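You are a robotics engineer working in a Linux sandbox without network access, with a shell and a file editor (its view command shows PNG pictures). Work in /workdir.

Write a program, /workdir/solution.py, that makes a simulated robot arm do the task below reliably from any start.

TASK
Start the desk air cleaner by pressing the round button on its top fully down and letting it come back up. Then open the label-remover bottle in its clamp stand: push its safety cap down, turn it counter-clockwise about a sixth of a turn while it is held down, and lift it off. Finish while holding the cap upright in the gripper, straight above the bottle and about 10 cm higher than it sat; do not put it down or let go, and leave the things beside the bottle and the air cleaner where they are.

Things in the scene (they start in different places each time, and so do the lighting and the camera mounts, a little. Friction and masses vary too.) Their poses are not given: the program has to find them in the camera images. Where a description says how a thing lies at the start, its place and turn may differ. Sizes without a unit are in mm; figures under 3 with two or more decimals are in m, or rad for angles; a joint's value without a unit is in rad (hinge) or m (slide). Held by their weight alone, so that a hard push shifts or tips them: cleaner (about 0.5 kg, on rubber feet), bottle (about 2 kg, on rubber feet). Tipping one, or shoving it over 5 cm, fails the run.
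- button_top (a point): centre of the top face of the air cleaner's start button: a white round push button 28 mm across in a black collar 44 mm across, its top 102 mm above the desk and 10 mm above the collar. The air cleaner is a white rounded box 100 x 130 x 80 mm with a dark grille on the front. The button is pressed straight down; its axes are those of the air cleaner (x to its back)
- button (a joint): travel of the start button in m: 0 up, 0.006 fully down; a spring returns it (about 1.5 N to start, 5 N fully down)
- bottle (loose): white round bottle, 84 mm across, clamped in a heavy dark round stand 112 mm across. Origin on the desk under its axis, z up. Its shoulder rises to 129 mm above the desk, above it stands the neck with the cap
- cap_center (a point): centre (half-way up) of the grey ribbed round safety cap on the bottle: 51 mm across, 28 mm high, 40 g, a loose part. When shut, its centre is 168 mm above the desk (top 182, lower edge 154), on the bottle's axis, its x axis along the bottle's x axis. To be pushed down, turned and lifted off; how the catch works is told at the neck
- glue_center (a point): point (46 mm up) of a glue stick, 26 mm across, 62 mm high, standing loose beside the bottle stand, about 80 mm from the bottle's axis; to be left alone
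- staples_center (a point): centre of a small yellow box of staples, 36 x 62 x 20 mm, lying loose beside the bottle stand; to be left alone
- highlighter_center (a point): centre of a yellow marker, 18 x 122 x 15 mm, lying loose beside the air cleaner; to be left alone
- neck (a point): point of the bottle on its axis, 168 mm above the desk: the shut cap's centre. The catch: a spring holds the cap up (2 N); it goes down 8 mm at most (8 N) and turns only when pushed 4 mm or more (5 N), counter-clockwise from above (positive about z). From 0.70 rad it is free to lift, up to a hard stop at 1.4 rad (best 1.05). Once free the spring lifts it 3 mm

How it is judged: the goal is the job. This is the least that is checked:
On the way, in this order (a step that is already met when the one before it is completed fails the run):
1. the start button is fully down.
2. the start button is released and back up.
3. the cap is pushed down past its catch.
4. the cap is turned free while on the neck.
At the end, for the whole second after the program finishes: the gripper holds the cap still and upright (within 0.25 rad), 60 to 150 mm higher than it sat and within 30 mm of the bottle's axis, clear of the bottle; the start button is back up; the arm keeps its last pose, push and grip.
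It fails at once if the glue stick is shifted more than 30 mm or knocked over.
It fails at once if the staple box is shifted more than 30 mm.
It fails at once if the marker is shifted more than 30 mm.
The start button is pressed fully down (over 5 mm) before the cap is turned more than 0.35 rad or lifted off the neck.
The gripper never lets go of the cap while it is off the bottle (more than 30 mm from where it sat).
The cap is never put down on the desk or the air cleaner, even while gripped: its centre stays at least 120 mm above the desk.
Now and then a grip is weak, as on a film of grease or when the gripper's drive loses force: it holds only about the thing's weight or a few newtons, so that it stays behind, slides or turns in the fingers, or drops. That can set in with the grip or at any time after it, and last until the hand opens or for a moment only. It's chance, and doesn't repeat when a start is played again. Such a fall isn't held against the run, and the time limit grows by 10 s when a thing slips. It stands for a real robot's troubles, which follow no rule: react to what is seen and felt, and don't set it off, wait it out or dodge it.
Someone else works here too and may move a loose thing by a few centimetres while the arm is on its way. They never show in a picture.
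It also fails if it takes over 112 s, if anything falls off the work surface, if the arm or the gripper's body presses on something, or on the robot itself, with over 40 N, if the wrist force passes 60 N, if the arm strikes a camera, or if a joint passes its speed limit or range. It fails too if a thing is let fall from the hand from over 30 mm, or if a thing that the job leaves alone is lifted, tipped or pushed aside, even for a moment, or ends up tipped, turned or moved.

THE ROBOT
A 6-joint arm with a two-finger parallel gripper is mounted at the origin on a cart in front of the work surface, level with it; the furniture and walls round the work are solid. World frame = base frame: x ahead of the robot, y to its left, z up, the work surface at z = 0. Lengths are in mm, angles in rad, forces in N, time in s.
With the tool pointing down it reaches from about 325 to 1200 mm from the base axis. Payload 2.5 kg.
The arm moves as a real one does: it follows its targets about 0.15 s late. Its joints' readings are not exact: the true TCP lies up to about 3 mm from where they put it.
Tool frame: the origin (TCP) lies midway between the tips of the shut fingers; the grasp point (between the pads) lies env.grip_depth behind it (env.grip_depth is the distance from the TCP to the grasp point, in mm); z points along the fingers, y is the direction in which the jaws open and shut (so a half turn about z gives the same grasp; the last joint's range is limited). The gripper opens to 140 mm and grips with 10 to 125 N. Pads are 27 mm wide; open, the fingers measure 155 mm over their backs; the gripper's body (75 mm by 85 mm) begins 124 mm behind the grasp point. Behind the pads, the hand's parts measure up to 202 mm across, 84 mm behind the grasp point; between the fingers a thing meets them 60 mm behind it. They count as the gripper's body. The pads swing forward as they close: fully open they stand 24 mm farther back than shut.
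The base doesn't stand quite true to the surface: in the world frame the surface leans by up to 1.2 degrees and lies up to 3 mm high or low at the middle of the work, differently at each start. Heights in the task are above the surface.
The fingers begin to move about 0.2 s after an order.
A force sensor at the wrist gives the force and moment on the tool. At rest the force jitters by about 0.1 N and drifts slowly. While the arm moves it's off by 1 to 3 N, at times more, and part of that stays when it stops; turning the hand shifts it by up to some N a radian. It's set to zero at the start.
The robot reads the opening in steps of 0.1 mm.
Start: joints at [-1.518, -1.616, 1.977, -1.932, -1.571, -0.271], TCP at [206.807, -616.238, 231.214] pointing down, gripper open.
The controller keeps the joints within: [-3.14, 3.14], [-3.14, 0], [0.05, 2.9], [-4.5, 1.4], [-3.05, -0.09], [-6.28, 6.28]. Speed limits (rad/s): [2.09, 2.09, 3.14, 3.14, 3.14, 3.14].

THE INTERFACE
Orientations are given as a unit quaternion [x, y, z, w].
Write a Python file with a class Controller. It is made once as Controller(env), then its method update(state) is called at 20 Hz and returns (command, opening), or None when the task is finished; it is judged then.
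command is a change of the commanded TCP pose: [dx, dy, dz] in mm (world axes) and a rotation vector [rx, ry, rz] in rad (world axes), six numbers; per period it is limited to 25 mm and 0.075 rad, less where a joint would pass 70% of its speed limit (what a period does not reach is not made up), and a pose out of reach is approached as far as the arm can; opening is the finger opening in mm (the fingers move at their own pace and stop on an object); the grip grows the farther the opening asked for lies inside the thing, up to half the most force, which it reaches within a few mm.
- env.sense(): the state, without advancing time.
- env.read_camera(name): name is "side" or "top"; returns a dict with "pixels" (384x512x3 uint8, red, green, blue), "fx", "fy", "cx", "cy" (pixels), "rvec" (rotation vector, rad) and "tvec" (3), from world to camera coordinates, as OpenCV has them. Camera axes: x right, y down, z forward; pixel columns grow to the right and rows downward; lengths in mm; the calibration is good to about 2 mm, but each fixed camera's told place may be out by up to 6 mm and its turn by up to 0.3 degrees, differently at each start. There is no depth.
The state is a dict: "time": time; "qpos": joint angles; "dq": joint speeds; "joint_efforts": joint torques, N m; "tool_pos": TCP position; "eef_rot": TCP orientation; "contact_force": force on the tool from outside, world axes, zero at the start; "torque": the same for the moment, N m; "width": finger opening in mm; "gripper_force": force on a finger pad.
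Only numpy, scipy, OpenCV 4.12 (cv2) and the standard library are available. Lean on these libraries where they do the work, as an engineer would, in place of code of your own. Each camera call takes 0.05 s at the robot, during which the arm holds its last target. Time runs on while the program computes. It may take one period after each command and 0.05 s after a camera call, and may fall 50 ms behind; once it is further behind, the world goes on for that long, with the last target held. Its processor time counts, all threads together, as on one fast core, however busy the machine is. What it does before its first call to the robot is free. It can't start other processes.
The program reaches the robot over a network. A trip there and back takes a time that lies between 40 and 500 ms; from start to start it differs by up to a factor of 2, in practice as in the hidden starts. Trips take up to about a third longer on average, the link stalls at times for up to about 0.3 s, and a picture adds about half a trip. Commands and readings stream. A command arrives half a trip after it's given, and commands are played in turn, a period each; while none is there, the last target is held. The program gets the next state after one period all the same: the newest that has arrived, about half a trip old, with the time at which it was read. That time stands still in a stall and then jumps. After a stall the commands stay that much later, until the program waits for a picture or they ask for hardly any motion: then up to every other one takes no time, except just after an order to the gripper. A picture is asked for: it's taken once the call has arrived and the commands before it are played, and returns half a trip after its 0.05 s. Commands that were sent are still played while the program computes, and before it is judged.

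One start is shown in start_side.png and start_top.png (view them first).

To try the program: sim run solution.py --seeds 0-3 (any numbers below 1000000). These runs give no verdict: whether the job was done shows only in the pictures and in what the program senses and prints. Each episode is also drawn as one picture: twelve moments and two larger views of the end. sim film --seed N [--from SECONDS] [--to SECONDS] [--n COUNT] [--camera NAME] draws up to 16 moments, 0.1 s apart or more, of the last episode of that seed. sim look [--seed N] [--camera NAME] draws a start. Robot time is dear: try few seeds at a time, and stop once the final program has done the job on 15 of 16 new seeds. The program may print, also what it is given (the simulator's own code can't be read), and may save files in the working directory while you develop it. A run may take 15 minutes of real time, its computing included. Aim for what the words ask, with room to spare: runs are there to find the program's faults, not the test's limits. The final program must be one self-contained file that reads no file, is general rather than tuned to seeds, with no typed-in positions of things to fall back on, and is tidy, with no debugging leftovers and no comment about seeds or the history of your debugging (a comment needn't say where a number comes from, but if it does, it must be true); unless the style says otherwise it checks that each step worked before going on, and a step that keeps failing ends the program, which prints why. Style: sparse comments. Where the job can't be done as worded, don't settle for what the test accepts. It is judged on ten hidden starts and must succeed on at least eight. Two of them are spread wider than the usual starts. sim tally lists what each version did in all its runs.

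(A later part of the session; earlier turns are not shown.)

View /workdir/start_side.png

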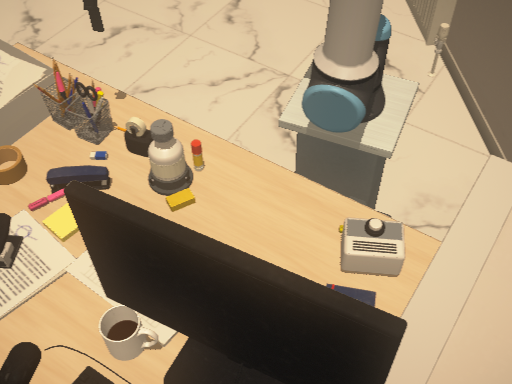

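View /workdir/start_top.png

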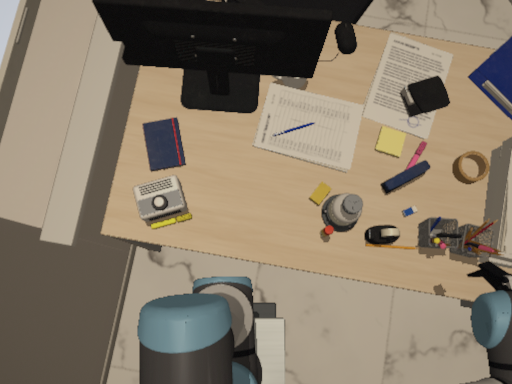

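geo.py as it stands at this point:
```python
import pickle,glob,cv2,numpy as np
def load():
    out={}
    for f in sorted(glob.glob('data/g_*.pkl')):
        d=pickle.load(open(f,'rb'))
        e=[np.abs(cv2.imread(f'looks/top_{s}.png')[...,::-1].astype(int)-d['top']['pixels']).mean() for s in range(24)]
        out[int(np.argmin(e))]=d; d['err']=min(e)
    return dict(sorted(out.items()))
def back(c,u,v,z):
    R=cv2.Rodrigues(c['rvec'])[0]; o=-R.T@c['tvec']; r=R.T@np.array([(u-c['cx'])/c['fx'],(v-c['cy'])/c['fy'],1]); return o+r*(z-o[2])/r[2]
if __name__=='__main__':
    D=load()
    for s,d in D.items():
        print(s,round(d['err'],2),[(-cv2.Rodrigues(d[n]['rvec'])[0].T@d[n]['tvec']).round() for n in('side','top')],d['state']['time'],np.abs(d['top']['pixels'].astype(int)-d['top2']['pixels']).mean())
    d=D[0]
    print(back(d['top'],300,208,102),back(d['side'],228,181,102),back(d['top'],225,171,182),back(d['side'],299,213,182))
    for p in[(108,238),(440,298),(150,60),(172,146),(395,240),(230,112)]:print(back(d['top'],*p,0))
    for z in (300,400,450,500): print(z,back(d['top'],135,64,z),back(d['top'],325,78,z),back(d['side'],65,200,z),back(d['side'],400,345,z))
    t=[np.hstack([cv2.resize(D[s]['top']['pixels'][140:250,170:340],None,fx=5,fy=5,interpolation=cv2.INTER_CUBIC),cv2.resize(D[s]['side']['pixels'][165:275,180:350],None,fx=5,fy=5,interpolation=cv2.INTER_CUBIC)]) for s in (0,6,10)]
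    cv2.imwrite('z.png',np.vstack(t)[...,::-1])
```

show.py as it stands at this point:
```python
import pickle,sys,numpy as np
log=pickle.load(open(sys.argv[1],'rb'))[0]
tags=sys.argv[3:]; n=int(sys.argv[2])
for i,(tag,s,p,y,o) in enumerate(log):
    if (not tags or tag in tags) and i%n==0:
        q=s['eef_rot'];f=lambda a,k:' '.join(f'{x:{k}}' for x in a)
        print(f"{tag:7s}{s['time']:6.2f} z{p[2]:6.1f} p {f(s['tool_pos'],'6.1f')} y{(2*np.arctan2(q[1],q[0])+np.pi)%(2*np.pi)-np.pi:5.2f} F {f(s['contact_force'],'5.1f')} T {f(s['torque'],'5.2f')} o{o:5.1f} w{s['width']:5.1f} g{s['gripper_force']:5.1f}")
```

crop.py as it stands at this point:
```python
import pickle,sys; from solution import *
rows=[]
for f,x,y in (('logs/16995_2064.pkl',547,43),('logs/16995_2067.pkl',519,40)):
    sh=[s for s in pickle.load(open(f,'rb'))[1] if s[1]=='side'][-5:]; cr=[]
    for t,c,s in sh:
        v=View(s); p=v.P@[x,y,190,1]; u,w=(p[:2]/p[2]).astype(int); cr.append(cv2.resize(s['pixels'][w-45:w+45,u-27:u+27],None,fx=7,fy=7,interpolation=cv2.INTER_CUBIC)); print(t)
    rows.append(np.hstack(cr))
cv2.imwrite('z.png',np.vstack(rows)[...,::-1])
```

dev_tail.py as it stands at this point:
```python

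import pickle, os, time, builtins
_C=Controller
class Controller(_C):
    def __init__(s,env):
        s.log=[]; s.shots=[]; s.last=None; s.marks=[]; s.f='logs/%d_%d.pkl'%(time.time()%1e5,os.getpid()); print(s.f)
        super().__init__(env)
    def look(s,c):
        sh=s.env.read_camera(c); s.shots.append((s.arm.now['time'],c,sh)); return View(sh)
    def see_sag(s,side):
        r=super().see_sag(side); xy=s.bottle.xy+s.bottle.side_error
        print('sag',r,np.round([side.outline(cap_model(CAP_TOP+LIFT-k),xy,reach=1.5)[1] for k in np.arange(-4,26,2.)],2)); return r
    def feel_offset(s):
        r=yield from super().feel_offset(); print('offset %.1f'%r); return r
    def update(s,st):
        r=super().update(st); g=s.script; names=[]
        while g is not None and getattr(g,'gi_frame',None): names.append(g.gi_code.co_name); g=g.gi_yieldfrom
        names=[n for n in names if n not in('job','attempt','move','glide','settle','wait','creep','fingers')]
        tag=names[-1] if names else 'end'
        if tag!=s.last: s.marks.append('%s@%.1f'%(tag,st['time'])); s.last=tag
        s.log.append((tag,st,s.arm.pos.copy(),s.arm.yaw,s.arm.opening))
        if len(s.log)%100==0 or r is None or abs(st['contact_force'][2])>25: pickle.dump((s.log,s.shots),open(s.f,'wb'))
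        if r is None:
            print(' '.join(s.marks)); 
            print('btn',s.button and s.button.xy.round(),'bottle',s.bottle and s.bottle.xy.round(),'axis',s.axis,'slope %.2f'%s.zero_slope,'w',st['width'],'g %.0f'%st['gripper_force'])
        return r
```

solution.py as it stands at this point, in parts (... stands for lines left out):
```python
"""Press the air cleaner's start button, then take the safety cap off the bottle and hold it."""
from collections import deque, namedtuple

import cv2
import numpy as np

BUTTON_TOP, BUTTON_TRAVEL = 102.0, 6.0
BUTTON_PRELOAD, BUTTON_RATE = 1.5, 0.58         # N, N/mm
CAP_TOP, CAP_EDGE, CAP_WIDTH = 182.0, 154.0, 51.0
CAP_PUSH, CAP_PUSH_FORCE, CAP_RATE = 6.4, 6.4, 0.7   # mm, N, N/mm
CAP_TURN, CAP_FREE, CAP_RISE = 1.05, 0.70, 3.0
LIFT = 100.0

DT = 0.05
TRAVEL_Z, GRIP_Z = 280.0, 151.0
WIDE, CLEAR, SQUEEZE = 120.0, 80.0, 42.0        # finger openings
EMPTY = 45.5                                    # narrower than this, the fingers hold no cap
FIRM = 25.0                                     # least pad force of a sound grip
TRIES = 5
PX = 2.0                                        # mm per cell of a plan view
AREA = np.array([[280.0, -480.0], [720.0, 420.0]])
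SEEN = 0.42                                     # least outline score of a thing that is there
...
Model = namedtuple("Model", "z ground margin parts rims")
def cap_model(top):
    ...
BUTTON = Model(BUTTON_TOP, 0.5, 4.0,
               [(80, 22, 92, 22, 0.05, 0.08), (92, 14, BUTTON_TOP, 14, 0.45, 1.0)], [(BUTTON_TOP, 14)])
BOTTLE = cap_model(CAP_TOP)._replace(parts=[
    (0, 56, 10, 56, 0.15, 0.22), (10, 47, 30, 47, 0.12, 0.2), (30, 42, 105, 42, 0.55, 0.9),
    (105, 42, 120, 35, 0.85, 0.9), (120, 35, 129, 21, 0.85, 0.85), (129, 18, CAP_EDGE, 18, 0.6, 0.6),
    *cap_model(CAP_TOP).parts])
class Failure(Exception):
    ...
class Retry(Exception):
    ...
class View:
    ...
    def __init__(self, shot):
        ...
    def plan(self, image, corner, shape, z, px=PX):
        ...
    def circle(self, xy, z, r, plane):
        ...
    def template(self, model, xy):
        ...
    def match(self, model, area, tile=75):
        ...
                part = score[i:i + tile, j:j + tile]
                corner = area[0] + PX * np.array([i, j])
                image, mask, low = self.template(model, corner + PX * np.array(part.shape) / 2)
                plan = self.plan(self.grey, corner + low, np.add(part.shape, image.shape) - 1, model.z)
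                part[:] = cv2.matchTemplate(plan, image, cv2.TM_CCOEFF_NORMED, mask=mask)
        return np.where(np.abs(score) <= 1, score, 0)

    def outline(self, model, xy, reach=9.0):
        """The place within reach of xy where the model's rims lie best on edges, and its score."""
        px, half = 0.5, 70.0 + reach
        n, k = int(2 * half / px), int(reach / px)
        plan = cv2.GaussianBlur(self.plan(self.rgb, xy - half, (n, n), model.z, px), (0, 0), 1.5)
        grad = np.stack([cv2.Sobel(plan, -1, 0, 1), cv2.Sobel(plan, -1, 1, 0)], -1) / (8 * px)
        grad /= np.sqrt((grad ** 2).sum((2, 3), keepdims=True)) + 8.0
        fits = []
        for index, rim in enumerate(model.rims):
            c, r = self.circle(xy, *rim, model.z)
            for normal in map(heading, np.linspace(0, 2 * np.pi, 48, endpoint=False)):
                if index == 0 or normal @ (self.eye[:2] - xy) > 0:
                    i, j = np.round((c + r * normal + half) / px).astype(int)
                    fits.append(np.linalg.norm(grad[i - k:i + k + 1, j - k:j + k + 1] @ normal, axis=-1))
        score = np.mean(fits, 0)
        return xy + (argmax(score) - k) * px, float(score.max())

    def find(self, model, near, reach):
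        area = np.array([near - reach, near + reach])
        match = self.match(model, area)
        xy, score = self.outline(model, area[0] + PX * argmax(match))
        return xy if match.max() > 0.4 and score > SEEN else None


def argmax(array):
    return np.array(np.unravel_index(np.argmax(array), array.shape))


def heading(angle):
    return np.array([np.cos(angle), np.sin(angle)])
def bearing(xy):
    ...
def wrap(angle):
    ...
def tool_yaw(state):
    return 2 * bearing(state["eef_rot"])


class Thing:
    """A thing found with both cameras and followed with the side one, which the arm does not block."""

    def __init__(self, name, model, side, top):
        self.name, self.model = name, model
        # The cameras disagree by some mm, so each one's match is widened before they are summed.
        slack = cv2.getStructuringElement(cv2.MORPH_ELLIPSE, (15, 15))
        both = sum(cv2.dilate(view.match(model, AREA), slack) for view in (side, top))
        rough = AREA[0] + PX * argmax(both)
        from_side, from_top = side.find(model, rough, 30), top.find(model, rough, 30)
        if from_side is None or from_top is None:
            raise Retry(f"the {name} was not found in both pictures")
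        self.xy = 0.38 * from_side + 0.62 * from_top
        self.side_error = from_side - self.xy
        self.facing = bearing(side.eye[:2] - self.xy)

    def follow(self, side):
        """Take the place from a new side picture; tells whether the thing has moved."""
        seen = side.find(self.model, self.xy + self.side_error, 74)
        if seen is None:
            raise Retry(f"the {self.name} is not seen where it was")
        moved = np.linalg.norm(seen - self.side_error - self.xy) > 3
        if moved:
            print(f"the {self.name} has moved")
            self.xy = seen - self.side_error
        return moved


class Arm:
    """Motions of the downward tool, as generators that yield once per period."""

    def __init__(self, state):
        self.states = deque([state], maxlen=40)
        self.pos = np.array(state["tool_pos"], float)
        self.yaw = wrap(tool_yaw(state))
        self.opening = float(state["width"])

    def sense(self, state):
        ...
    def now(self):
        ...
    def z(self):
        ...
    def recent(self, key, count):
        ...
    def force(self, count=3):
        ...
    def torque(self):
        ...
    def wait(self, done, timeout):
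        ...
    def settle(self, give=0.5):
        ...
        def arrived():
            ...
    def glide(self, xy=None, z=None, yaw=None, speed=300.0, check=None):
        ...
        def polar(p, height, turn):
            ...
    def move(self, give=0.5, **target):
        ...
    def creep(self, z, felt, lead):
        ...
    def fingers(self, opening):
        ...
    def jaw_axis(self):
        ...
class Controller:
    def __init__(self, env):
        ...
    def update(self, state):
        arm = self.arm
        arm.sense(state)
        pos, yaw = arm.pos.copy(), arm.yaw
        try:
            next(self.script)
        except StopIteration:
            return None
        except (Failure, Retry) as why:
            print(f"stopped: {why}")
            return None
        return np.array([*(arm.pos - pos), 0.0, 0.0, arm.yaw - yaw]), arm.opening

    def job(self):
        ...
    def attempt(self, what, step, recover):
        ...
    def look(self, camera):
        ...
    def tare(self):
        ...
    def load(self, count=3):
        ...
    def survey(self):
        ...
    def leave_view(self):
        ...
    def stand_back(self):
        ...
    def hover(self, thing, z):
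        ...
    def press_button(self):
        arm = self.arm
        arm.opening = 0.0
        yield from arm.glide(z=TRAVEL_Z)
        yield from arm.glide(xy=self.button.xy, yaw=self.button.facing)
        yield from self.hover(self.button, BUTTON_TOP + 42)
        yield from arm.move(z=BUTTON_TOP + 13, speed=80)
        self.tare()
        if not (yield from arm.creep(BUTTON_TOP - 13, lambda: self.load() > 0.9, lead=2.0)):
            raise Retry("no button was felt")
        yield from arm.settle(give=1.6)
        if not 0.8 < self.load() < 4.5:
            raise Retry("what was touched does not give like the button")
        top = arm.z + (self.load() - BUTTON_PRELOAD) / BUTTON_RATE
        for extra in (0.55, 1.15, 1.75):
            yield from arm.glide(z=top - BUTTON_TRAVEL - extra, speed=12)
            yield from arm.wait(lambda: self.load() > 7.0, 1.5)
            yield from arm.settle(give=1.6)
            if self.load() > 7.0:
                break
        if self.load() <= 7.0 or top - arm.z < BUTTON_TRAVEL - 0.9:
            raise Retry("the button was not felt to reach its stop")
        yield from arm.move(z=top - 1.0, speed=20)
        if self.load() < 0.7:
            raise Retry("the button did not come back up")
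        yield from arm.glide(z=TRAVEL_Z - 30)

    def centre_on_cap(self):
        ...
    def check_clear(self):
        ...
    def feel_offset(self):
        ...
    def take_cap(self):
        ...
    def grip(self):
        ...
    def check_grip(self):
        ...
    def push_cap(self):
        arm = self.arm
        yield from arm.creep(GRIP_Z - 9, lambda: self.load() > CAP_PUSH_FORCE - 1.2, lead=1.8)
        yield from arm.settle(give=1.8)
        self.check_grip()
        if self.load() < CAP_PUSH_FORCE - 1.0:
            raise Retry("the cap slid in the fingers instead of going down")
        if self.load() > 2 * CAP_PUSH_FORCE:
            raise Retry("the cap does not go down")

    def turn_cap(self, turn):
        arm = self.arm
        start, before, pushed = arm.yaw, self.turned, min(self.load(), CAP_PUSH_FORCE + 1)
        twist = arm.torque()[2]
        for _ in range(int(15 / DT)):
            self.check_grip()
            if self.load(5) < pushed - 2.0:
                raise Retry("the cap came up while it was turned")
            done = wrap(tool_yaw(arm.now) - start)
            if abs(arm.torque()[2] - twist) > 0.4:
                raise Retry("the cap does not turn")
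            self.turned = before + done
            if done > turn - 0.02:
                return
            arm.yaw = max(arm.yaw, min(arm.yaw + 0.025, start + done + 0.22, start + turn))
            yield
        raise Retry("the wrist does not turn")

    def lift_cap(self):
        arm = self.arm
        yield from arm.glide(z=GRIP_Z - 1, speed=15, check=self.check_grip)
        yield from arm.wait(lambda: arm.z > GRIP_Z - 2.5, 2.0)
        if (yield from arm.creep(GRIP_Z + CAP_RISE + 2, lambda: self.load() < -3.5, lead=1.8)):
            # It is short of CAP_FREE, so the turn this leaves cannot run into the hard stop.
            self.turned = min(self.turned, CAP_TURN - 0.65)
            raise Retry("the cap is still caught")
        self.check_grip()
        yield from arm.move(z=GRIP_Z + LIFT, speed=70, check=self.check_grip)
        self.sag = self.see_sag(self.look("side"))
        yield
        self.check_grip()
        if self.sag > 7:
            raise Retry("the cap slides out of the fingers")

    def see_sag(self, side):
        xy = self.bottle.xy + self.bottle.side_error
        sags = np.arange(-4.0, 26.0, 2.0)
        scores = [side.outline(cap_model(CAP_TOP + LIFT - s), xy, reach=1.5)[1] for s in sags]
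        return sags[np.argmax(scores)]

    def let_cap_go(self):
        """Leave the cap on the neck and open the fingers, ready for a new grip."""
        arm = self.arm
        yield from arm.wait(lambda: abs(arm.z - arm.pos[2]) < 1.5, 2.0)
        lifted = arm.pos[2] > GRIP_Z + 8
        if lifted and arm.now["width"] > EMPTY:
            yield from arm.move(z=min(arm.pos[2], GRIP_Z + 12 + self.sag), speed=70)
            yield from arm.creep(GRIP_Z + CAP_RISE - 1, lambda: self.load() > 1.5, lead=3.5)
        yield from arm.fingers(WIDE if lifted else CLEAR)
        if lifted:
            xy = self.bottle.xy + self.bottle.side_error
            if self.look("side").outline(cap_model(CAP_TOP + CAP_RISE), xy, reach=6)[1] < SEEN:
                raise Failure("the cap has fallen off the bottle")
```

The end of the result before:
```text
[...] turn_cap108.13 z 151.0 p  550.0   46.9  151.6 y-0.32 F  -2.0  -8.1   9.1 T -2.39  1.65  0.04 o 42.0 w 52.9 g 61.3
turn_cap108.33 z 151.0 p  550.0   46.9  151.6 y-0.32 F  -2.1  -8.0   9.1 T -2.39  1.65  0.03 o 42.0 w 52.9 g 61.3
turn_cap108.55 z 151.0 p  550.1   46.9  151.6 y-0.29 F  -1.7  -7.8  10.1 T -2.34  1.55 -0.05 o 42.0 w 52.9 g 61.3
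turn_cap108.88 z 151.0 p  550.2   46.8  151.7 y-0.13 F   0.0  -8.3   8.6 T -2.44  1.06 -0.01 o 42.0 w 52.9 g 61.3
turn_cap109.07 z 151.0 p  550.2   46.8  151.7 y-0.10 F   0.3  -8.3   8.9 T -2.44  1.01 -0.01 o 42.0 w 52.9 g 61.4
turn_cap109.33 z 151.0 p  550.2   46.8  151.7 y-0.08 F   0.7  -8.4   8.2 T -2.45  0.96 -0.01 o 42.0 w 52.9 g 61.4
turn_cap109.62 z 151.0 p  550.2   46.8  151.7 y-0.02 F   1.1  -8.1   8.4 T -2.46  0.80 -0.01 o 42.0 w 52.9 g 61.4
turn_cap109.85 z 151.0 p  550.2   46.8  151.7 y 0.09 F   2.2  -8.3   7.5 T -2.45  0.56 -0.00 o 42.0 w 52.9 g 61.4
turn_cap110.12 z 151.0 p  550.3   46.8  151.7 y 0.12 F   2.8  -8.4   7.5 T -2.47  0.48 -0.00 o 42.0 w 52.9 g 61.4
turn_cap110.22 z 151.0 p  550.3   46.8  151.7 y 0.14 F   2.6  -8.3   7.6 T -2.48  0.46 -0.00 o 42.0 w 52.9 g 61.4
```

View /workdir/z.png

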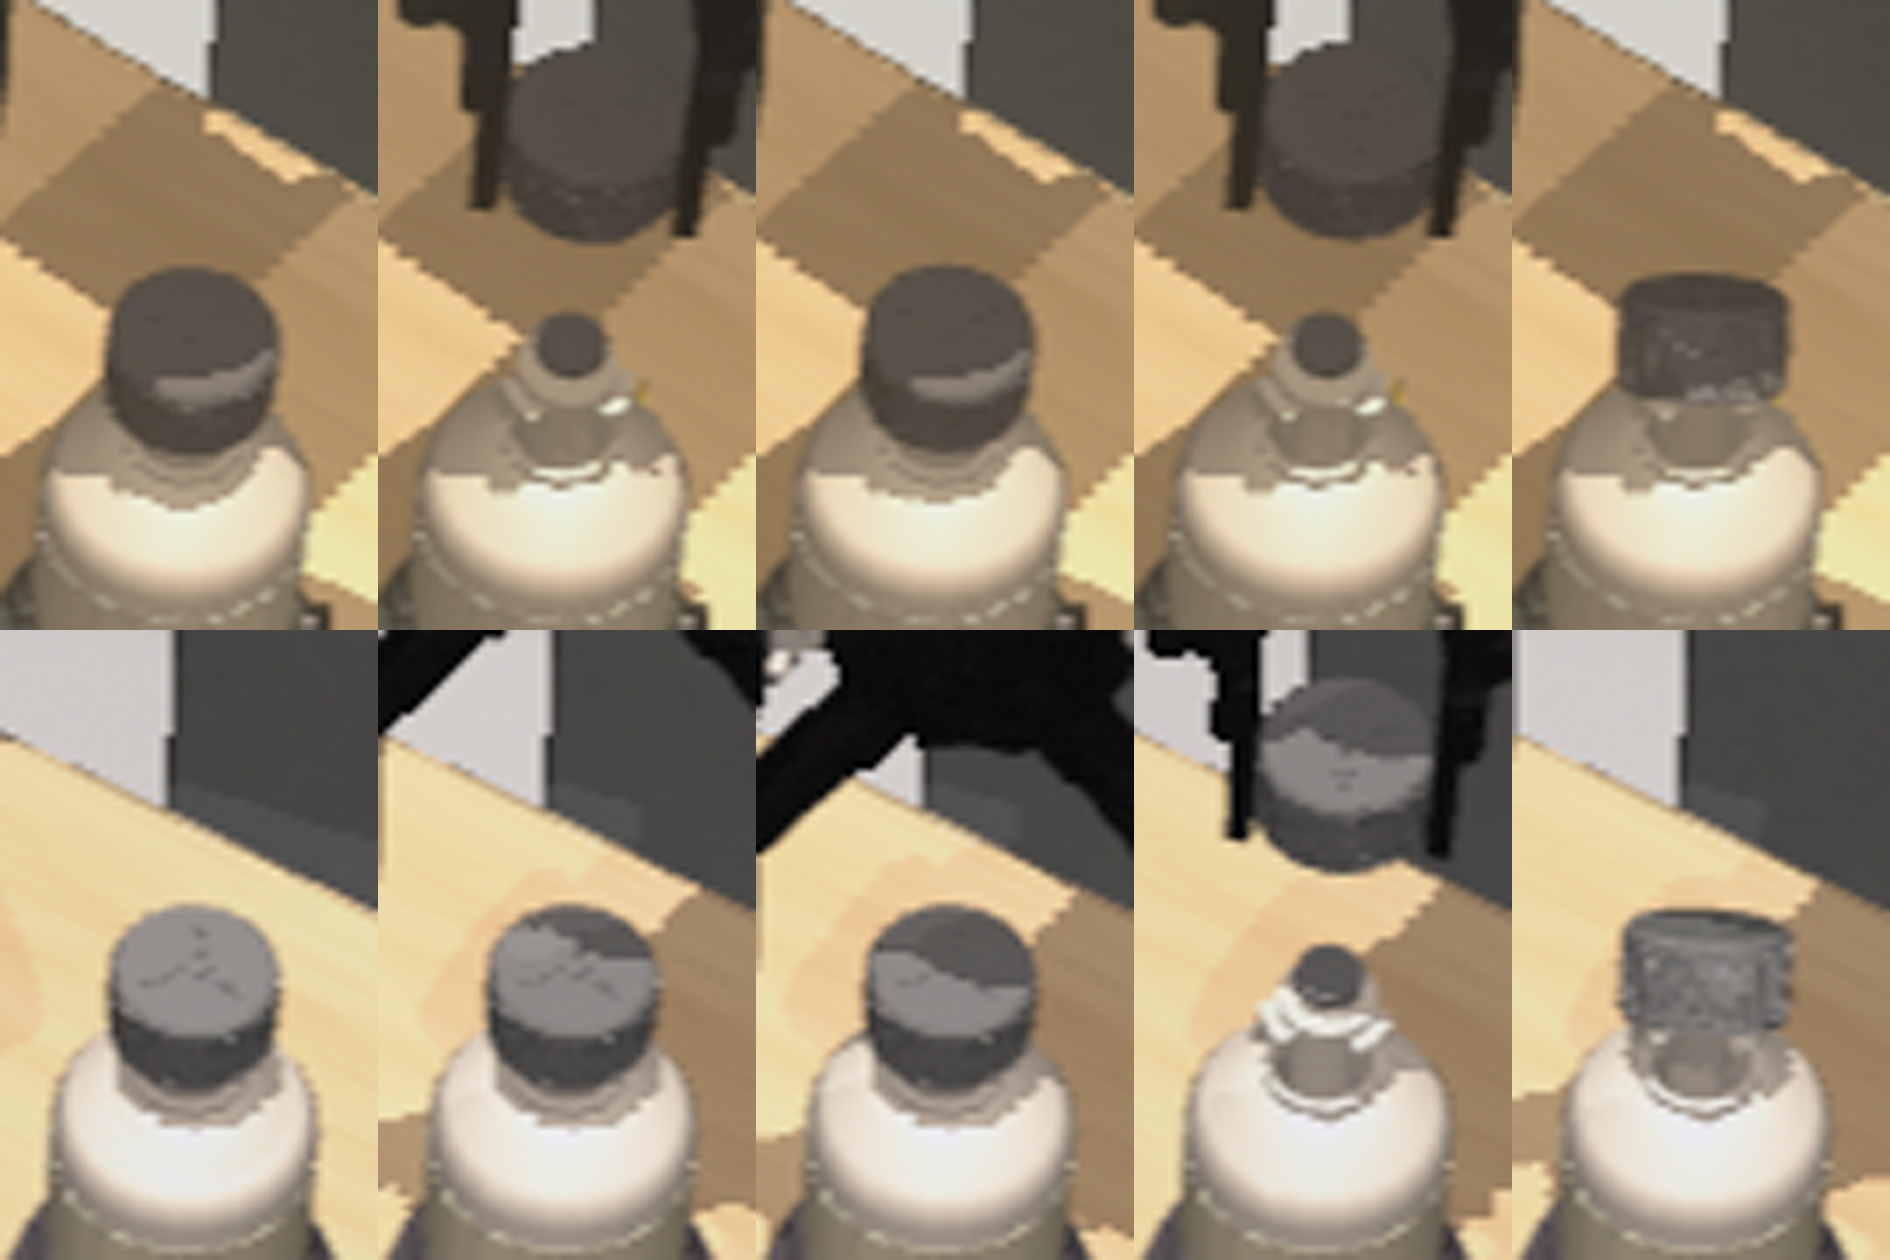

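```bash
cd /workdir; python3 - <<'E'
s=open('solution.py').read()
old=s[s.index('    def outline('):s.index('    def find(')]
new='''    def edges(self, xy, z):
        """Colour gradients of the plan view about xy, with strong edges all counting alike."""
        n = int(2 * EDGE_SPAN / FINE)
        plan = cv2.GaussianBlur(self.plan(self.rgb, xy - EDGE_SPAN, (n, n), z, FINE), (0, 0), 1.5)
        grad = np.stack([cv2.Sobel(plan, -1, 0, 1), cv2.Sobel(plan, -1, 1, 0)], -1) / (8 * FINE)
        return grad / (np.sqrt((grad ** 2).sum((2, 3), keepdims=True)) + 8.0)

    def outline(self, model, xy, reach=9.0):
        """The place within reach of xy where the model's rims lie best on edges, and its score."""
        contour = []
        for index, rim in enumerate(model.rims):
            c, r = self.circle(xy, *rim, model.z)
            contour += [(c + r * n, n) for n in RING if index == 0 or n @ (self.eye[:2] - xy) > 0]
        shift, score = fit_contour(self.edges(xy, model.z), contour, reach)
        return xy + shift, score

    def cap_pose(self, xy, z):
        """Fit the silhouette of a cap centred near (xy, z). Gives its lean (a level vector towards
        which its top leans, as long as the angle), its shift in the plan view and the score."""
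        edges, fits = self.edges(xy, z), []
        upright = np.array([[*(CAP_WIDTH / 2 * n), h * (CAP_TOP - CAP_EDGE) / 2] for n in RING for h in (-1, 1)])
        for lean in [np.zeros(2)] + [angle * n for angle in (0.4, 0.55, 0.7) for n in RING[::2]]:
            rays = leaning(lean).apply(upright) + [*xy, z] - self.eye
            flat = self.eye[:2] - xy + rays[:, :2] * (z - self.eye[2]) / rays[:, 2:]
            hull = cv2.convexHull(flat.astype(np.float32), clockwise=False)[:, 0]
            hull = np.vstack([hull, hull[:1]])
            way = np.r_[0, np.cumsum(np.linalg.norm(np.diff(hull, axis=0), axis=1))]
            points = np.column_stack([np.interp(np.linspace(0, way[-1], 49), way, c) for c in hull.T])
            steps = np.diff(points, axis=0)
            normals = steps[:, ::-1] * [1, -1] / np.linalg.norm(steps, axis=1, keepdims=True)
            fits.append((lean, *fit_contour(edges, zip(points[:-1] + steps / 2, normals), 11.0)))
        return max(fits, key=lambda fit: fit[2])

'''
s=s.replace(old,new)
s=s.replace('''def argmax(array):''','''def fit_contour(edges, contour, reach):
    """The shift that lays a contour of (point, normal) pairs best on the edges, and its score."""
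    k, fits = int(reach / FINE), []
    for point, normal in contour:
        i, j = np.round((point + EDGE_SPAN) / FINE).astype(int)
        window = edges[i - k:i + k + 1, j - k:j + k + 1]
        across = (window.reshape(-1, 2) @ normal.astype(np.float32)).reshape(*window.shape[:3])
        fits.append(np.sqrt(np.einsum("ijc,ijc->ij", across, across)))
    score = np.mean(fits, 0)
    return (argmax(score) - k) * FINE, float(score.max())


def leaning(lean):
    return Rotation.from_rotvec([-lean[1], lean[0], 0.0])


def argmax(array):''')
s=s.replace("import numpy as np\n","import numpy as np\nfrom scipy.spatial.transform import Rotation\n")
s=s.replace("AREA =","FINE, EDGE_SPAN = 0.5, 80.0                     # cell and half-width of an edge map\nRING = np.array([(np.cos(a), np.sin(a)) for a in np.linspace(0, 2 * np.pi, 48, endpoint=False)])\nAREA =",1)
open('solution.py','w').write(s)
E
cat > t4.py <<'E'
import pickle,time; from solution import *; from geo import load
for f in ('logs/16995_2064.pkl','logs/16995_2067.pkl','logs/2166895.pkl','logs/2166686.pkl','logs/2166847.pkl'):
    log,sh=pickle.load(open(f,'rb')); b=Thing('b',BOTTLE,View(sh[0][2]),View(sh[1][2])); xy=b.xy+b.side_error
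    for t,c,s in sh[2:]:
        v=View(s); t0=time.process_time()
        r=[v.cap_pose(xy,z) for z in (171,268)]
        print(f[-8:],t,'facing %.2f'%b.facing,*['| lean %.2f dir %.2f shift %s %.2f'%(np.hypot(*a),wrap(bearing(a)-b.facing),sf,sc) for a,sf,sc in r],'%.2f'%(time.process_time()-t0))
for s,d in load().items():
    V=[View(d[n]) for n in('side','top')]; b=Thing('b',BOTTLE,*V); print(s,V[0].cap_pose(b.xy+b.side_error,168))
E
python3 t4.py; python3 show.py logs/16995_2067.pkl 3 press_button | awk '$2>17'
```

```text
2064.pkl 8.0917 facing 0.33 | lean 0.40 dir -0.07 shift [2.5 1.5] 0.78 | lean 0.70 dir 2.55 shift [  9. -11.] 0.26 0.42
2064.pkl 22.9333 facing 0.33 | lean 0.40 dir -0.07 shift [2.5 1.5] 0.74 | lean 0.70 dir 2.55 shift [11.   2.5] 0.30 0.39
2064.pkl 25.9083 facing 0.33 | lean 0.40 dir -0.07 shift [2.5 1.5] 0.75 | lean 0.70 dir 2.81 shift [11.   3.5] 0.35 0.43
2064.pkl 61.95 facing 0.33 | lean 0.55 dir -2.16 shift [ 9.5 11. ] 0.37 | lean 0.40 dir -0.07 shift [0.5 0. ] 0.53 0.44
2064.pkl 64.6917 facing 0.33 | lean 0.40 dir -0.07 shift [0.5 1. ] 0.74 | lean 0.70 dir 2.29 shift [11. -2.] 0.31 0.43
2064.pkl 76.8417 facing 0.33 | lean 0.55 dir -2.16 shift [ 9.5 11. ] 0.38 | lean 0.40 dir -0.07 shift [-0.5 -0.5] 0.54 0.44
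2064.pkl 79.6917 facing 0.33 | lean 0.40 dir -0.07 shift [0.  0.5] 0.73 | lean 0.70 dir 2.55 shift [11.  6.] 0.32 0.48
2064.pkl 91.6417 facing 0.33 | lean 0.55 dir -2.16 shift [ 9.5 11. ] 0.37 | lean 0.40 dir -0.07 shift [-2. -1.] 0.54 0.47
2064.pkl 94.525 facing 0.33 | lean 0.70 dir -2.95 shift [-7. -3.] 0.69 | lean 0.70 dir 2.55 shift [11. 11.] 0.30 0.43
2067.pkl 7.65 facing 0.31 | lean 0.40 dir -0.05 shift [3. 1.] 0.78 | lean 0.40 dir 2.83 shift [-10.  10.] 0.35 0.40
2067.pkl 9.8083 facing 0.31 | lean 0.40 dir -0.05 shift [3. 1.] 0.78 | lean 0.40 dir 2.83 shift [-10.  10.] 0.35 0.43
2067.pkl 25.8 facing 0.31 | lean 0.40 dir -0.05 shift [2.5 1. ] 0.76 | lean 0.40 dir 2.83 shift [-10.  10.] 0.35 0.42
2067.pkl 28.975 facing 0.31 | lean 0.40 dir -0.05 shift [3. 1.] 0.78 | lean 0.70 dir 2.57 shift [-3.5  4.5] 0.32 0.39
2067.pkl 67.225 facing 0.31 | lean 0.70 dir -2.14 shift [10.5 10.5] 0.45 | lean 0.40 dir -0.05 shift [0.5 0. ] 0.69 0.38
2067.pkl 70.0583 facing 0.31 | lean 0.70 dir 3.09 shift [-7.  -2.5] 0.66 | lean 0.40 dir 2.83 shift [-10.  10.] 0.35 0.37
6895.pkl 9.8 facing 0.64 | lean 0.55 dir -0.12 shift [2.5 2.5] 0.73 | lean 0.70 dir -1.17 shift [9.5 3.5] 0.34 0.44
6895.pkl 25.65 facing 0.64 | lean 0.55 dir -0.12 shift [2.5 2. ] 0.72 | lean 0.70 dir -0.64 shift [9.5 5.5] 0.34 0.44
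6895.pkl 28.275 facing 0.64 | lean 0.55 dir -0.12 shift [2.5 2. ] 0.72 | lean 0.40 dir -2.48 shift [9.5 7. ] 0.46 0.43
6895.pkl 58.4833 facing 0.64 | lean 0.70 dir 3.02 shift [11. -9.] 0.47 | lean 0.70 dir 0.14 shift [1.  1.5] 0.71 0.42
6686.pkl 6.8333 facing 0.37 | lean 0.40 dir -0.11 shift [2.5 1. ] 0.79 | lean 0.70 dir 0.94 shift [-11.  11.] 0.24 0.43
6686.pkl 21.6833 facing 0.37 | lean 0.40 dir -0.11 shift [2.5 1. ] 0.82 | lean 0.70 dir 0.94 shift [-11.  11.] 0.27 0.41
6686.pkl 24.275 facing 0.37 | lean 0.40 dir -0.11 shift [2.5 1. ] 0.81 | lean 0.70 dir 1.20 shift [8.5 9. ] 0.26 0.47
6686.pkl 52.1083 facing 0.37 | lean 0.55 dir 2.51 shift [11.  -3.5] 0.36 | lean 0.55 dir -0.11 shift [1.5 1. ] 0.78 0.42
6847.pkl 9.025 facing 0.52 | lean 0.55 dir 0.01 shift [2.5 2.5] 0.77 | lean 0.70 dir -2.09 shift [-11.  -3.] 0.10 0.41
6847.pkl 26.5333 facing 0.52 | lean 0.55 dir 0.01 shift [2.5 2.5] 0.81 | lean 0.70 dir -2.09 shift [-10.5  -3. ] 0.10 0.41
6847.pkl 29.225 facing 0.52 | lean 0.55 dir 0.01 shift [2.5 2.5] 0.81 | lean 0.70 dir -3.13 shift [-2.  0.] 0.32 0.40
6847.pkl 59.8167 facing 0.52 | lean 0.70 dir -2.61 shift [-1.5  9.5] 0.32 | lean 0.55 dir 0.01 shift [0.5 2. ] 0.74 0.42
0 (array([0.38637033, 0.10352762]), array([ 0. , -0.5]), 0.7719131112098694)
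1 (array([0., 0.]), array([-0.5,  0. ]), 0.7294464111328125)
2 (array([0.38637033, 0.10352762]), array([0., 0.]), 0.7894889712333679)
3 (array([0.47631397, 0.275     ]), array([0., 1.]), 0.748036801815033)
4 (array([0.38637033, 0.10352762]), array([0. , 0.5]), 0.7514252066612244)
5 (array([0.47631397, 0.275     ]), array([-0.5,  0.5]), 0.7146737575531006)
6 (array([0.38637033, 0.10352762]), array([0.5, 0. ]), 0.7704622745513916)
7 (array([0.47631397, 0.275     ]), array([1., 0.]), 0.7939453721046448)
8 (array([0.38637033, 0.10352762]), array([ 0.5, -0.5]), 0.7419521808624268)
9 (array([0.34641016, 0.2       ]), array([-0.5,  0. ]), 0.7079799175262451)
10 (array([0.38637033, 0.10352762]), array([0. , 0.5]), 0.7352533340454102)
11 (array([0.38637033, 0.10352762]), array([ 0.5, -1. ]), 0.44180288910865784)
press_button 17.01 z 103.2 p  483.4 -258.7  105.2 y 0.60 F  -5.7  -3.6   0.1 T -0.09  0.16 -0.19 o  0.0 w  0.0 g  0.0
press_button 17.14 z 102.9 p  483.5 -258.7  104.9 y 0.60 F  -5.6  -3.3   0.1 T -0.09  0.17 -0.20 o  0.0 w  0.0 g  0.0
press_button 17.38 z 102.5 p  483.5 -258.7  104.4 y 0.60 F  -6.2  -2.7   1.6 T  0.05  0.36 -0.19 o  0.0 w  0.0 g  0.7
press_button 17.53 z 102.5 p  483.5 -258.7  104.1 y 0.60 F  -6.1  -2.6   1.7 T  0.08  0.39 -0.20 o  0.0 w  0.0 g  0.8
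press_button 17.63 z 102.5 p  483.5 -258.7  103.9 y 0.60 F  -6.4  -2.6   1.7 T  0.10  0.42 -0.20 o  0.0 w  0.0 g  0.8
press_button 17.68 z 102.5 p  483.5 -258.7  103.8 y 0.60 F  -6.6  -2.6   1.6 T  0.11  0.43 -0.20 o  0.0 w  0.0 g  0.9
press_button 17.82 z 102.5 p  483.5 -258.7  103.3 y 0.60 F  -6.5  -2.6   2.0 T  0.13  0.48 -0.20 o  0.0 w  0.0 g  1.0
press_button 18.04 z 102.5 p  483.5 -258.7  102.7 y 0.60 F  -6.7  -2.5   2.2 T  0.16  0.53 -0.20 o  0.0 w  0.0 g  1.2
press_button 18.22 z 102.5 p  483.5 -258.7  102.6 y 0.60 F  -6.9  -2.4   2.4 T  0.18  0.56 -0.21 o  0.0 w  0.0 g  1.2
press_button 18.38 z 102.0 p  483.5 -258.7  102.6 y 0.60 F  -6.9  -2.4   2.4 T  0.18  0.56 -0.21 o  0.0 w  0.0 g  1.2
press_button 18.47 z 100.7 p  483.5 -258.7  102.6 y 0.60 F  -6.9  -2.4   2.5 T  0.17  0.56 -0.21 o  0.0 w  0.0 g  1.2
press_button 18.60 z  99.1 p  483.5 -258.7  102.6 y 0.60 F  -6.8  -2.4   2.3 T  0.17  0.56 -0.21 o  0.0 w  0.0 g  1.2
press_button 18.85 z  97.8 p  483.5 -258.7  102.6 y 0.60 F  -6.9  -2.4   2.5 T  0.17  0.56 -0.21 o  0.0 w  0.0 g  1.2
press_button 19.02 z  97.3 p  483.5 -258.7  102.6 y 0.60 F  -6.9  -2.4   2.5 T  0.18  0.57 -0.21 o  0.0 w  0.0 g  1.2
press_button 19.18 z  97.3 p  483.5 -258.7  102.2 y 0.60 F  -7.0  -2.2   2.9 T  0.22  0.63 -0.20 o  0.0 w  0.0 g  1.3
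press_button 19.29 z  97.3 p  483.5 -258.7  101.5 y 0.60 F  -7.1  -2.0   3.3 T  0.26  0.70 -0.21 o  0.0 w  0.0 g  1.5
press_button 19.44 z  97.3 p  483.5 -258.8  100.2 y 0.60 F  -7.3  -2.1   4.4 T  0.33  0.84 -0.20 o  0.0 w  0.0 g  1.9
press_button 19.62 z  97.3 p  483.5 -258.8   98.5 y 0.60 F  -7.8  -1.8   5.2 T  0.44  1.02 -0.21 o  0.0 w  0.0 g  2.4
press_button 19.72 z  97.3 p  483.6 -258.9   98.2 y 0.60 F -12.1   2.2  17.8 T  1.87  2.67 -0.23 o  0.0 w  0.0 g  8.6
press_button 19.87 z  97.3 p  483.7 -259.0   98.1 y 0.60 F -14.1   4.1  22.4 T  2.54  3.43 -0.25 o  0.0 w  0.0 g 10.9
press_button 20.07 z  98.5 p  483.7 -259.0   98.1 y 0.60 F -14.5   4.4  22.8 T  2.61  3.53 -0.25 o  0.0 w  0.0 g 11.1
press_button 20.15 z 100.9 p  483.7 -259.0   98.1 y 0.60 F -14.4   4.4  22.9 T  2.61  3.53 -0.24 o  0.0 w  0.0 g 11.1
press_button 20.39 z 102.7 p  483.7 -259.0   98.1 y 0.60 F -14.5   4.4  22.9 T  2.61  3.53 -0.25 o  0.0 w  0.0 g 11.1
press_button 20.54 z 102.8 p  483.7 -259.0   98.1 y 0.60 F -14.5   4.3  22.9 T  2.62  3.53 -0.25 o  0.0 w  0.0 g 11.1
press_button 20.62 z 102.8 p  483.7 -259.0   98.1 y 0.60 F -14.4   4.3  22.9 T  2.61  3.53 -0.24 o  0.0 w  0.0 g 11.1
press_button 20.79 z 102.8 p  483.6 -258.9   98.3 y 0.60 F -11.0   1.1  12.4 T  1.46  2.21 -0.22 o  0.0 w  0.0 g  6.0
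press_button 20.94 z 102.8 p  483.5 -258.7   99.6 y 0.60 F  -7.6  -1.9   4.2 T  0.39  0.91 -0.20 o  0.0 w  0.0 g  2.1
press_button 21.11 z 102.8 p  483.5 -258.7  101.9 y 0.60 F  -7.1  -2.5   3.1 T  0.29  0.71 -0.20 o  0.0 w  0.0 g  1.4
press_button 21.22 z 102.8 p  483.5 -258.7  102.6 y 0.60 F  -6.9  -2.4   2.3 T  0.24  0.63 -0.20 o  0.0 w  0.0 g  1.2
press_button 21.43 z 102.8 p  483.5 -258.7  102.9 y 0.60 F  -6.5  -2.7   2.3 T  0.13  0.51 -0.20 o  0.0 w  0.0 g  1.1
press_button 21.58 z 107.4 p  483.5 -258.7  102.9 y 0.60 F  -6.5  -2.8   2.3 T  0.14  0.51 -0.20 o  0.0 w  0.0 g  1.1
press_button 21.73 z 128.0 p  483.5 -258.7  102.9 y 0.60 F  -6.5  -2.7   2.4 T  0.13  0.51 -0.20 o  0.0 w  0.0 g  1.1
press_button 21.85 z 159.1 p  483.5 -258.7  102.9 y 0.60 F  -6.5  -2.7   2.3 T  0.13  0.51 -0.20 o  0.0 w  0.0 g  1.1
press_button 22.04 z 193.7 p  483.5 -258.7  102.9 y 0.60 F  -6.5  -2.7   2.3 T  0.13  0.51 -0.20 o  0.0 w  0.0 g  1.1
press_button 22.19 z 224.8 p  483.5 -258.7  102.9 y 0.60 F  -6.4  -2.8   2.2 T  0.09  0.46 -0.20 o  0.0 w  0.0 g  1.1
press_button 22.32 z 245.5 p  483.3 -258.6  105.8 y 0.60 F  -6.4  -3.2  -1.2 T -0.08  0.17 -0.20 o  0.0 w  0.0 g  0.0
```

```bash
cd /workdir; python3 - <<'E'
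s=open('solution.py').read()
def rep(a,b):
    global s
    assert s.count(a)==1,(s.count(a),a); s=s.replace(a,b)
def between(a,b,new):
    global s
    i=s.index(a); j=s.index(b,i) if b else len(s); s=s[:i]+new+s[j:]
between('    def cap_pose','            rays =','''    def cap_lean(self, xy):
        """How the loose cap lies on the neck, by its silhouette: a level vector towards which its top
        leans, as long as the angle; None if it is not there."""
        z, half = CAP_MIDDLE + CAP_RISE, (CAP_TOP - CAP_EDGE) / 2
        edges, scores = self.edges(xy, z), []
        upright = np.array([[*(CAP_WIDTH / 2 * n), h] for n in RING for h in (-half, half)])
        leans = np.vstack([np.zeros(2), HOOKED * RING[::2]])
        for lean in leans:
''')
between('            fits.append((lean,','    def find','''            scores.append(fit_contour(edges, zip(points[:-1] + steps / 2, normals), 11.0)[1])
        scores[0] += 0.05
        return leans[np.argmax(scores)] if max(scores) > SEEN + 0.04 else None

''')
rep('CAP_TOP, CAP_EDGE, CAP_WIDTH = 182.0, 154.0, 51.0','CAP_TOP, CAP_MIDDLE, CAP_EDGE, CAP_WIDTH = 182.0, 168.0, 154.0, 51.0')
rep('CAP_PUSH, CAP_PUSH_FORCE, CAP_RATE = 6.4, 6.4, 0.7   # mm, N, N/mm','CAP_HELD_DOWN = 5.3                             # N; a little more than the catch needs')
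rep('LIFT = 100.0','HOOKED = 0.7                                    # lean of a fallen cap that hangs on a lug of the neck\nLIFT = 100.0')
rep('(0.55, 1.15, 1.75)','(0.35, 0.85, 1.35)')
rep('self.side_error - self.xy) > 3','self.side_error - self.xy) > 4')
rep('''        self.opening = float(state["width"])
''','''        self.lean = np.zeros(2)
        self.opening = float(state["width"])

    def attitude(self):
        return leaning(self.lean) * Rotation.from_rotvec([0.0, 0.0, self.yaw])
''')
between('    def glide','            yield\n            if check','''    def glide(self, xy=None, z=None, yaw=None, lean=(0.0, 0.0), speed=300.0, check=None):
        """A smooth move, on an arc about the base."""
        def polar(p, *rest):
            return np.array([np.hypot(*p), bearing(p), *rest])
        start = polar(self.pos[:2], self.pos[2], self.yaw, *self.lean)
        step = polar(self.pos[:2] if xy is None else xy, self.pos[2] if z is None else z,
                     self.yaw if yaw is None else yaw, *lean) - start
        length = np.linalg.norm([step[0], step[1] * start[0], step[2]])
        duration = max(1.5 * length / speed, np.sqrt(6 * length / 1200),
                       1.4 * abs(step[3]), 4 * np.linalg.norm(step[4:]))
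        for u in np.linspace(0, 1, int(duration / DT) + 3)[1:]:
            r, angle, height, self.yaw, *lean = start + step * u * u * (3 - 2 * u)
            self.pos, self.lean = np.array([*(r * heading(angle)), height]), np.array(lean)
''')
rep('Motions of the downward tool','Motions of the tool')
rep('pos, yaw = arm.pos.copy(), arm.yaw','pos, attitude = arm.pos.copy(), arm.attitude()')
rep('np.array([*(arm.pos - pos), 0.0, 0.0, arm.yaw - yaw])','np.r_[arm.pos - pos, (arm.attitude() * attitude.inv()).as_rotvec()]')
rep('lambda: self.load() > CAP_PUSH_FORCE - 1.2','lambda: self.load() > CAP_HELD_DOWN')
rep('self.load() < CAP_PUSH_FORCE - 1.0','self.load() < CAP_HELD_DOWN')
rep('self.load() > 2 * CAP_PUSH_FORCE','self.load() > 14.0')
rep('min(self.load(), CAP_PUSH_FORCE + 1)','min(self.load(), CAP_HELD_DOWN + 2)')
rep('''        yield from arm.glide(z=GRIP_Z - 1, speed=15, check=self.check_grip)
        yield from arm.wait(lambda: arm.z > GRIP_Z - 2.5, 2.0)
''','''        if arm.pos[2] < GRIP_Z - 2:
            yield from arm.glide(z=GRIP_Z - 1, speed=15, check=self.check_grip)
            yield from arm.wait(lambda: arm.z > GRIP_Z - 2.5, 2.0)
''')
rep('''        self.side_error = from_side - self.xy
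''','''        self.side_xy = from_side
''')
rep('side.find(self.model, self.xy + self.side_error, 74)','side.find(self.model, self.side_xy, 74)')
rep('seen - self.side_error - self.xy','seen - self.side_xy')
rep('self.xy = seen - self.side_error','self.xy, self.side_xy = self.xy + seen - self.side_xy, seen')
between('    def see_sag',None,'''    def see_sag(self, side):
        sags = np.arange(-4.0, 22.0, 2.0)
        scores = [side.outline(cap_model(CAP_TOP + LIFT - s), self.bottle.side_xy, 1.5)[1] for s in sags]
        return sags[np.argmax(scores)]

    def let_cap_go(self):
        """Leave the cap upright on the neck and open the fingers, ready for a new grip."""
        arm = self.arm
        yield from arm.wait(lambda: abs(arm.z - arm.pos[2]) < 1.5, 2.0)
        lifted = arm.pos[2] > GRIP_Z + 8
        if lifted and arm.now["width"] > EMPTY:
            yield from arm.move(z=min(arm.pos[2], GRIP_Z + 15 + self.sag), speed=70, give=1.0)
            yield from arm.creep(GRIP_Z + CAP_RISE - 1, lambda: self.load() > 1.5, lead=2.5)
        yield from arm.fingers(WIDE if lifted else CLEAR)
        if lifted:
            yield from self.attempt("righting the cap", self.right_cap, self.back_off)

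    def back_off(self):
        yield from self.arm.fingers(WIDE)
        yield from self.arm.move(xy=self.axis, z=CAP_TOP + 10, yaw=self.bottle.facing, speed=100)

    def right_cap(self):
        """If the cap hangs askew on the neck, grip it across its lean and swing it upright."""
        arm = self.arm
        lean = self.look("side").cap_lean(self.bottle.side_xy)
        if lean is None:
            raise Failure("the cap has fallen off the bottle")
        if not lean.any():
            return
        start = np.array([*(self.axis + 6 * lean / HOOKED), CAP_MIDDLE + 3])
        end = np.array([*self.axis, CAP_MIDDLE + 9])

        def pose(u):
            tool_lean = lean * (0.5 - u)
            return start + u * (end - start) - leaning(tool_lean).apply([0, 0, CAP_MIDDLE - GRIP_Z]), tool_lean

        pos, tool_lean = pose(0)
        yaw = self.bottle.facing + wrap(2 * (bearing(lean) - self.bottle.facing)) / 2
        yield from arm.move(xy=pos[:2], z=pos[2], yaw=yaw, lean=tool_lean, speed=80)
        rest = arm.force()
        yield from self.grip()
        for u in np.linspace(0, 1, 80):
            if np.linalg.norm(arm.force() - rest) > 15:
                raise Retry("the cap resists")
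            arm.pos, arm.lean = pose(u)
            yield
        yield from self.back_off()
        lean = self.look("side").cap_lean(self.bottle.side_xy)
        if lean is None or lean.any():
            raise Retry("the cap is not seen upright")
''')
open('solution.py','w').write(s)
s=open('dev_tail.py').read()
s=s.replace("s.bottle.xy+s.bottle.side_error","s.bottle.side_xy").replace("np.round([side.outline(cap_model(CAP_TOP+LIFT-k),xy,reach=1.5)[1] for k in np.arange(-4,26,2.)],2)","")
open('dev_tail.py','w').write(s)
E
cat > drop_tail.py <<'E'

_D=Controller
class Controller(_D):
    dropped=0
    def see_sag(s,side): return 0.
    def lift_cap(s):
        yield from super().lift_cap()
        if s.dropped<1:
            s.dropped+=1
            yield from s.arm.move(xy=s.axis+OFF*heading(s.bottle.facing+DIR))
            s.arm.opening=55
            yield from s.arm.wait(lambda:False,.8)
            s.arm.opening=42
            yield from s.arm.wait(lambda:s.arm.now['width']<44,2)
            s.check_grip()
E
cat > t4.py <<'E'
import pickle,time; from solution import *; from geo import load
for f in ('logs/16995_2064.pkl','logs/16995_2067.pkl','logs/2166895.pkl','logs/2166686.pkl','logs/2166847.pkl'):
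    log,sh=pickle.load(open(f,'rb')); b=Thing('b',BOTTLE,View(sh[0][2]),View(sh[1][2]))
    print([(round(t),View(s).cap_lean(b.side_xy)) for t,c,s in sh[2:]])
for s,d in load().items():
    V=[View(d[n]) for n in('side','top')]; b=Thing('b',BOTTLE,*V); print(s,V[0].cap_lean(b.side_xy),end=' ')
E
python3 t4.py; (cat solution.py dev_tail.py drop_tail.py; echo "OFF,DIR=4,3.14") > drop.py; sim run drop.py --seeds 6-7
```

```text
[(8, array([0., 0.])), (23, array([0., 0.])), (26, array([0., 0.])), (62, None), (65, array([0., 0.])), (77, None), (80, array([0., 0.])), (92, None), (95, array([-0.60621778, -0.35      ]))]
[(8, array([0., 0.])), (10, array([0., 0.])), (26, array([0., 0.])), (29, array([0., 0.])), (67, None), (70, array([-0.67614808, -0.18117333]))]
[(10, array([0., 0.])), (26, array([0., 0.])), (28, array([0., 0.])), (58, array([-0.60621778, -0.35      ]))]
[(7, array([0., 0.])), (22, array([0., 0.])), (24, array([0., 0.])), (52, None)]
[(9, array([0., 0.])), (27, array([0., 0.])), (29, array([0., 0.])), (60, None)]
0 [0. 0.] 1 [0. 0.] 2 [0. 0.] 3 [0. 0.] 4 [0. 0.] 5 [0. 0.] 6 [0. 0.] 7 [0. 0.] 8 [0. 0.] 9 [0. 0.] 10 [0. 0.] 11 [0. 0.] seed 6: ran (117.73 s, 0.67 s of it while the program computed)
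  peaks (forces smoothed over 0.04 s; joint_speed as a share of its limit): {'wrist_N': 15.52, 'joint_speed': 0.32}
  printed:
    logs/17435_2200.pkl
    offset 1.0
    offset 1.2
    taking the cap off: the cap is not in the fingers
    righting the cap: the grip is weak
    righting the cap: the grip is weak
    done: the button was pressed and the cap is held above the bottle
    survey@0.0 press_button@2.2 hover@5.4 press_button@7.7 centre_on_cap@21.5 hover@23.1 centre_on_cap@24.9 feel_offset@27.8 centre_on_cap@37.2 feel_offset@39.6 take_cap@47.8 grip@49.1 push_cap@50.8 turn_cap@53.8 lift_cap@58.3 let_cap_go@69.4 right_cap@70.5 grip@74.5 back_off@77.7 right_cap@81.2 grip@84.8 back_off@88.0 right_cap@91.7 grip@95.1 right_cap@96.8 back_off@100.7 take_cap@104.7 grip@107.6 lift_cap@109.3 end@115.9
    btn [ 480. -261.] bottle [519.  36.] axis [517.69832047  34.79372917] slope 0.06 w 48.884 g 62
seed 7: stopped at 122.01 s: out of time (122.01 s, 0.68 s of it while the program computed)
  peaks (forces smoothed over 0.04 s; joint_speed as a share of its limit): {'wrist_N': 20.96, 'joint_speed': 0.38}
  printed:
    logs/17435_2199.pkl
    offset 1.3
    offset 0.0
    taking the cap off: the cap is not in the fingers
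    righting the cap: the grip is weak
    righting the cap: the cap resists
    righting the cap: the cap resists
    righting the cap: the cap resists
seed 6 drawn, picture: /workdir/pics/film_22_6.png
seed 7 drawn, picture: /workdir/pics/film_22_7.png
2 run
```

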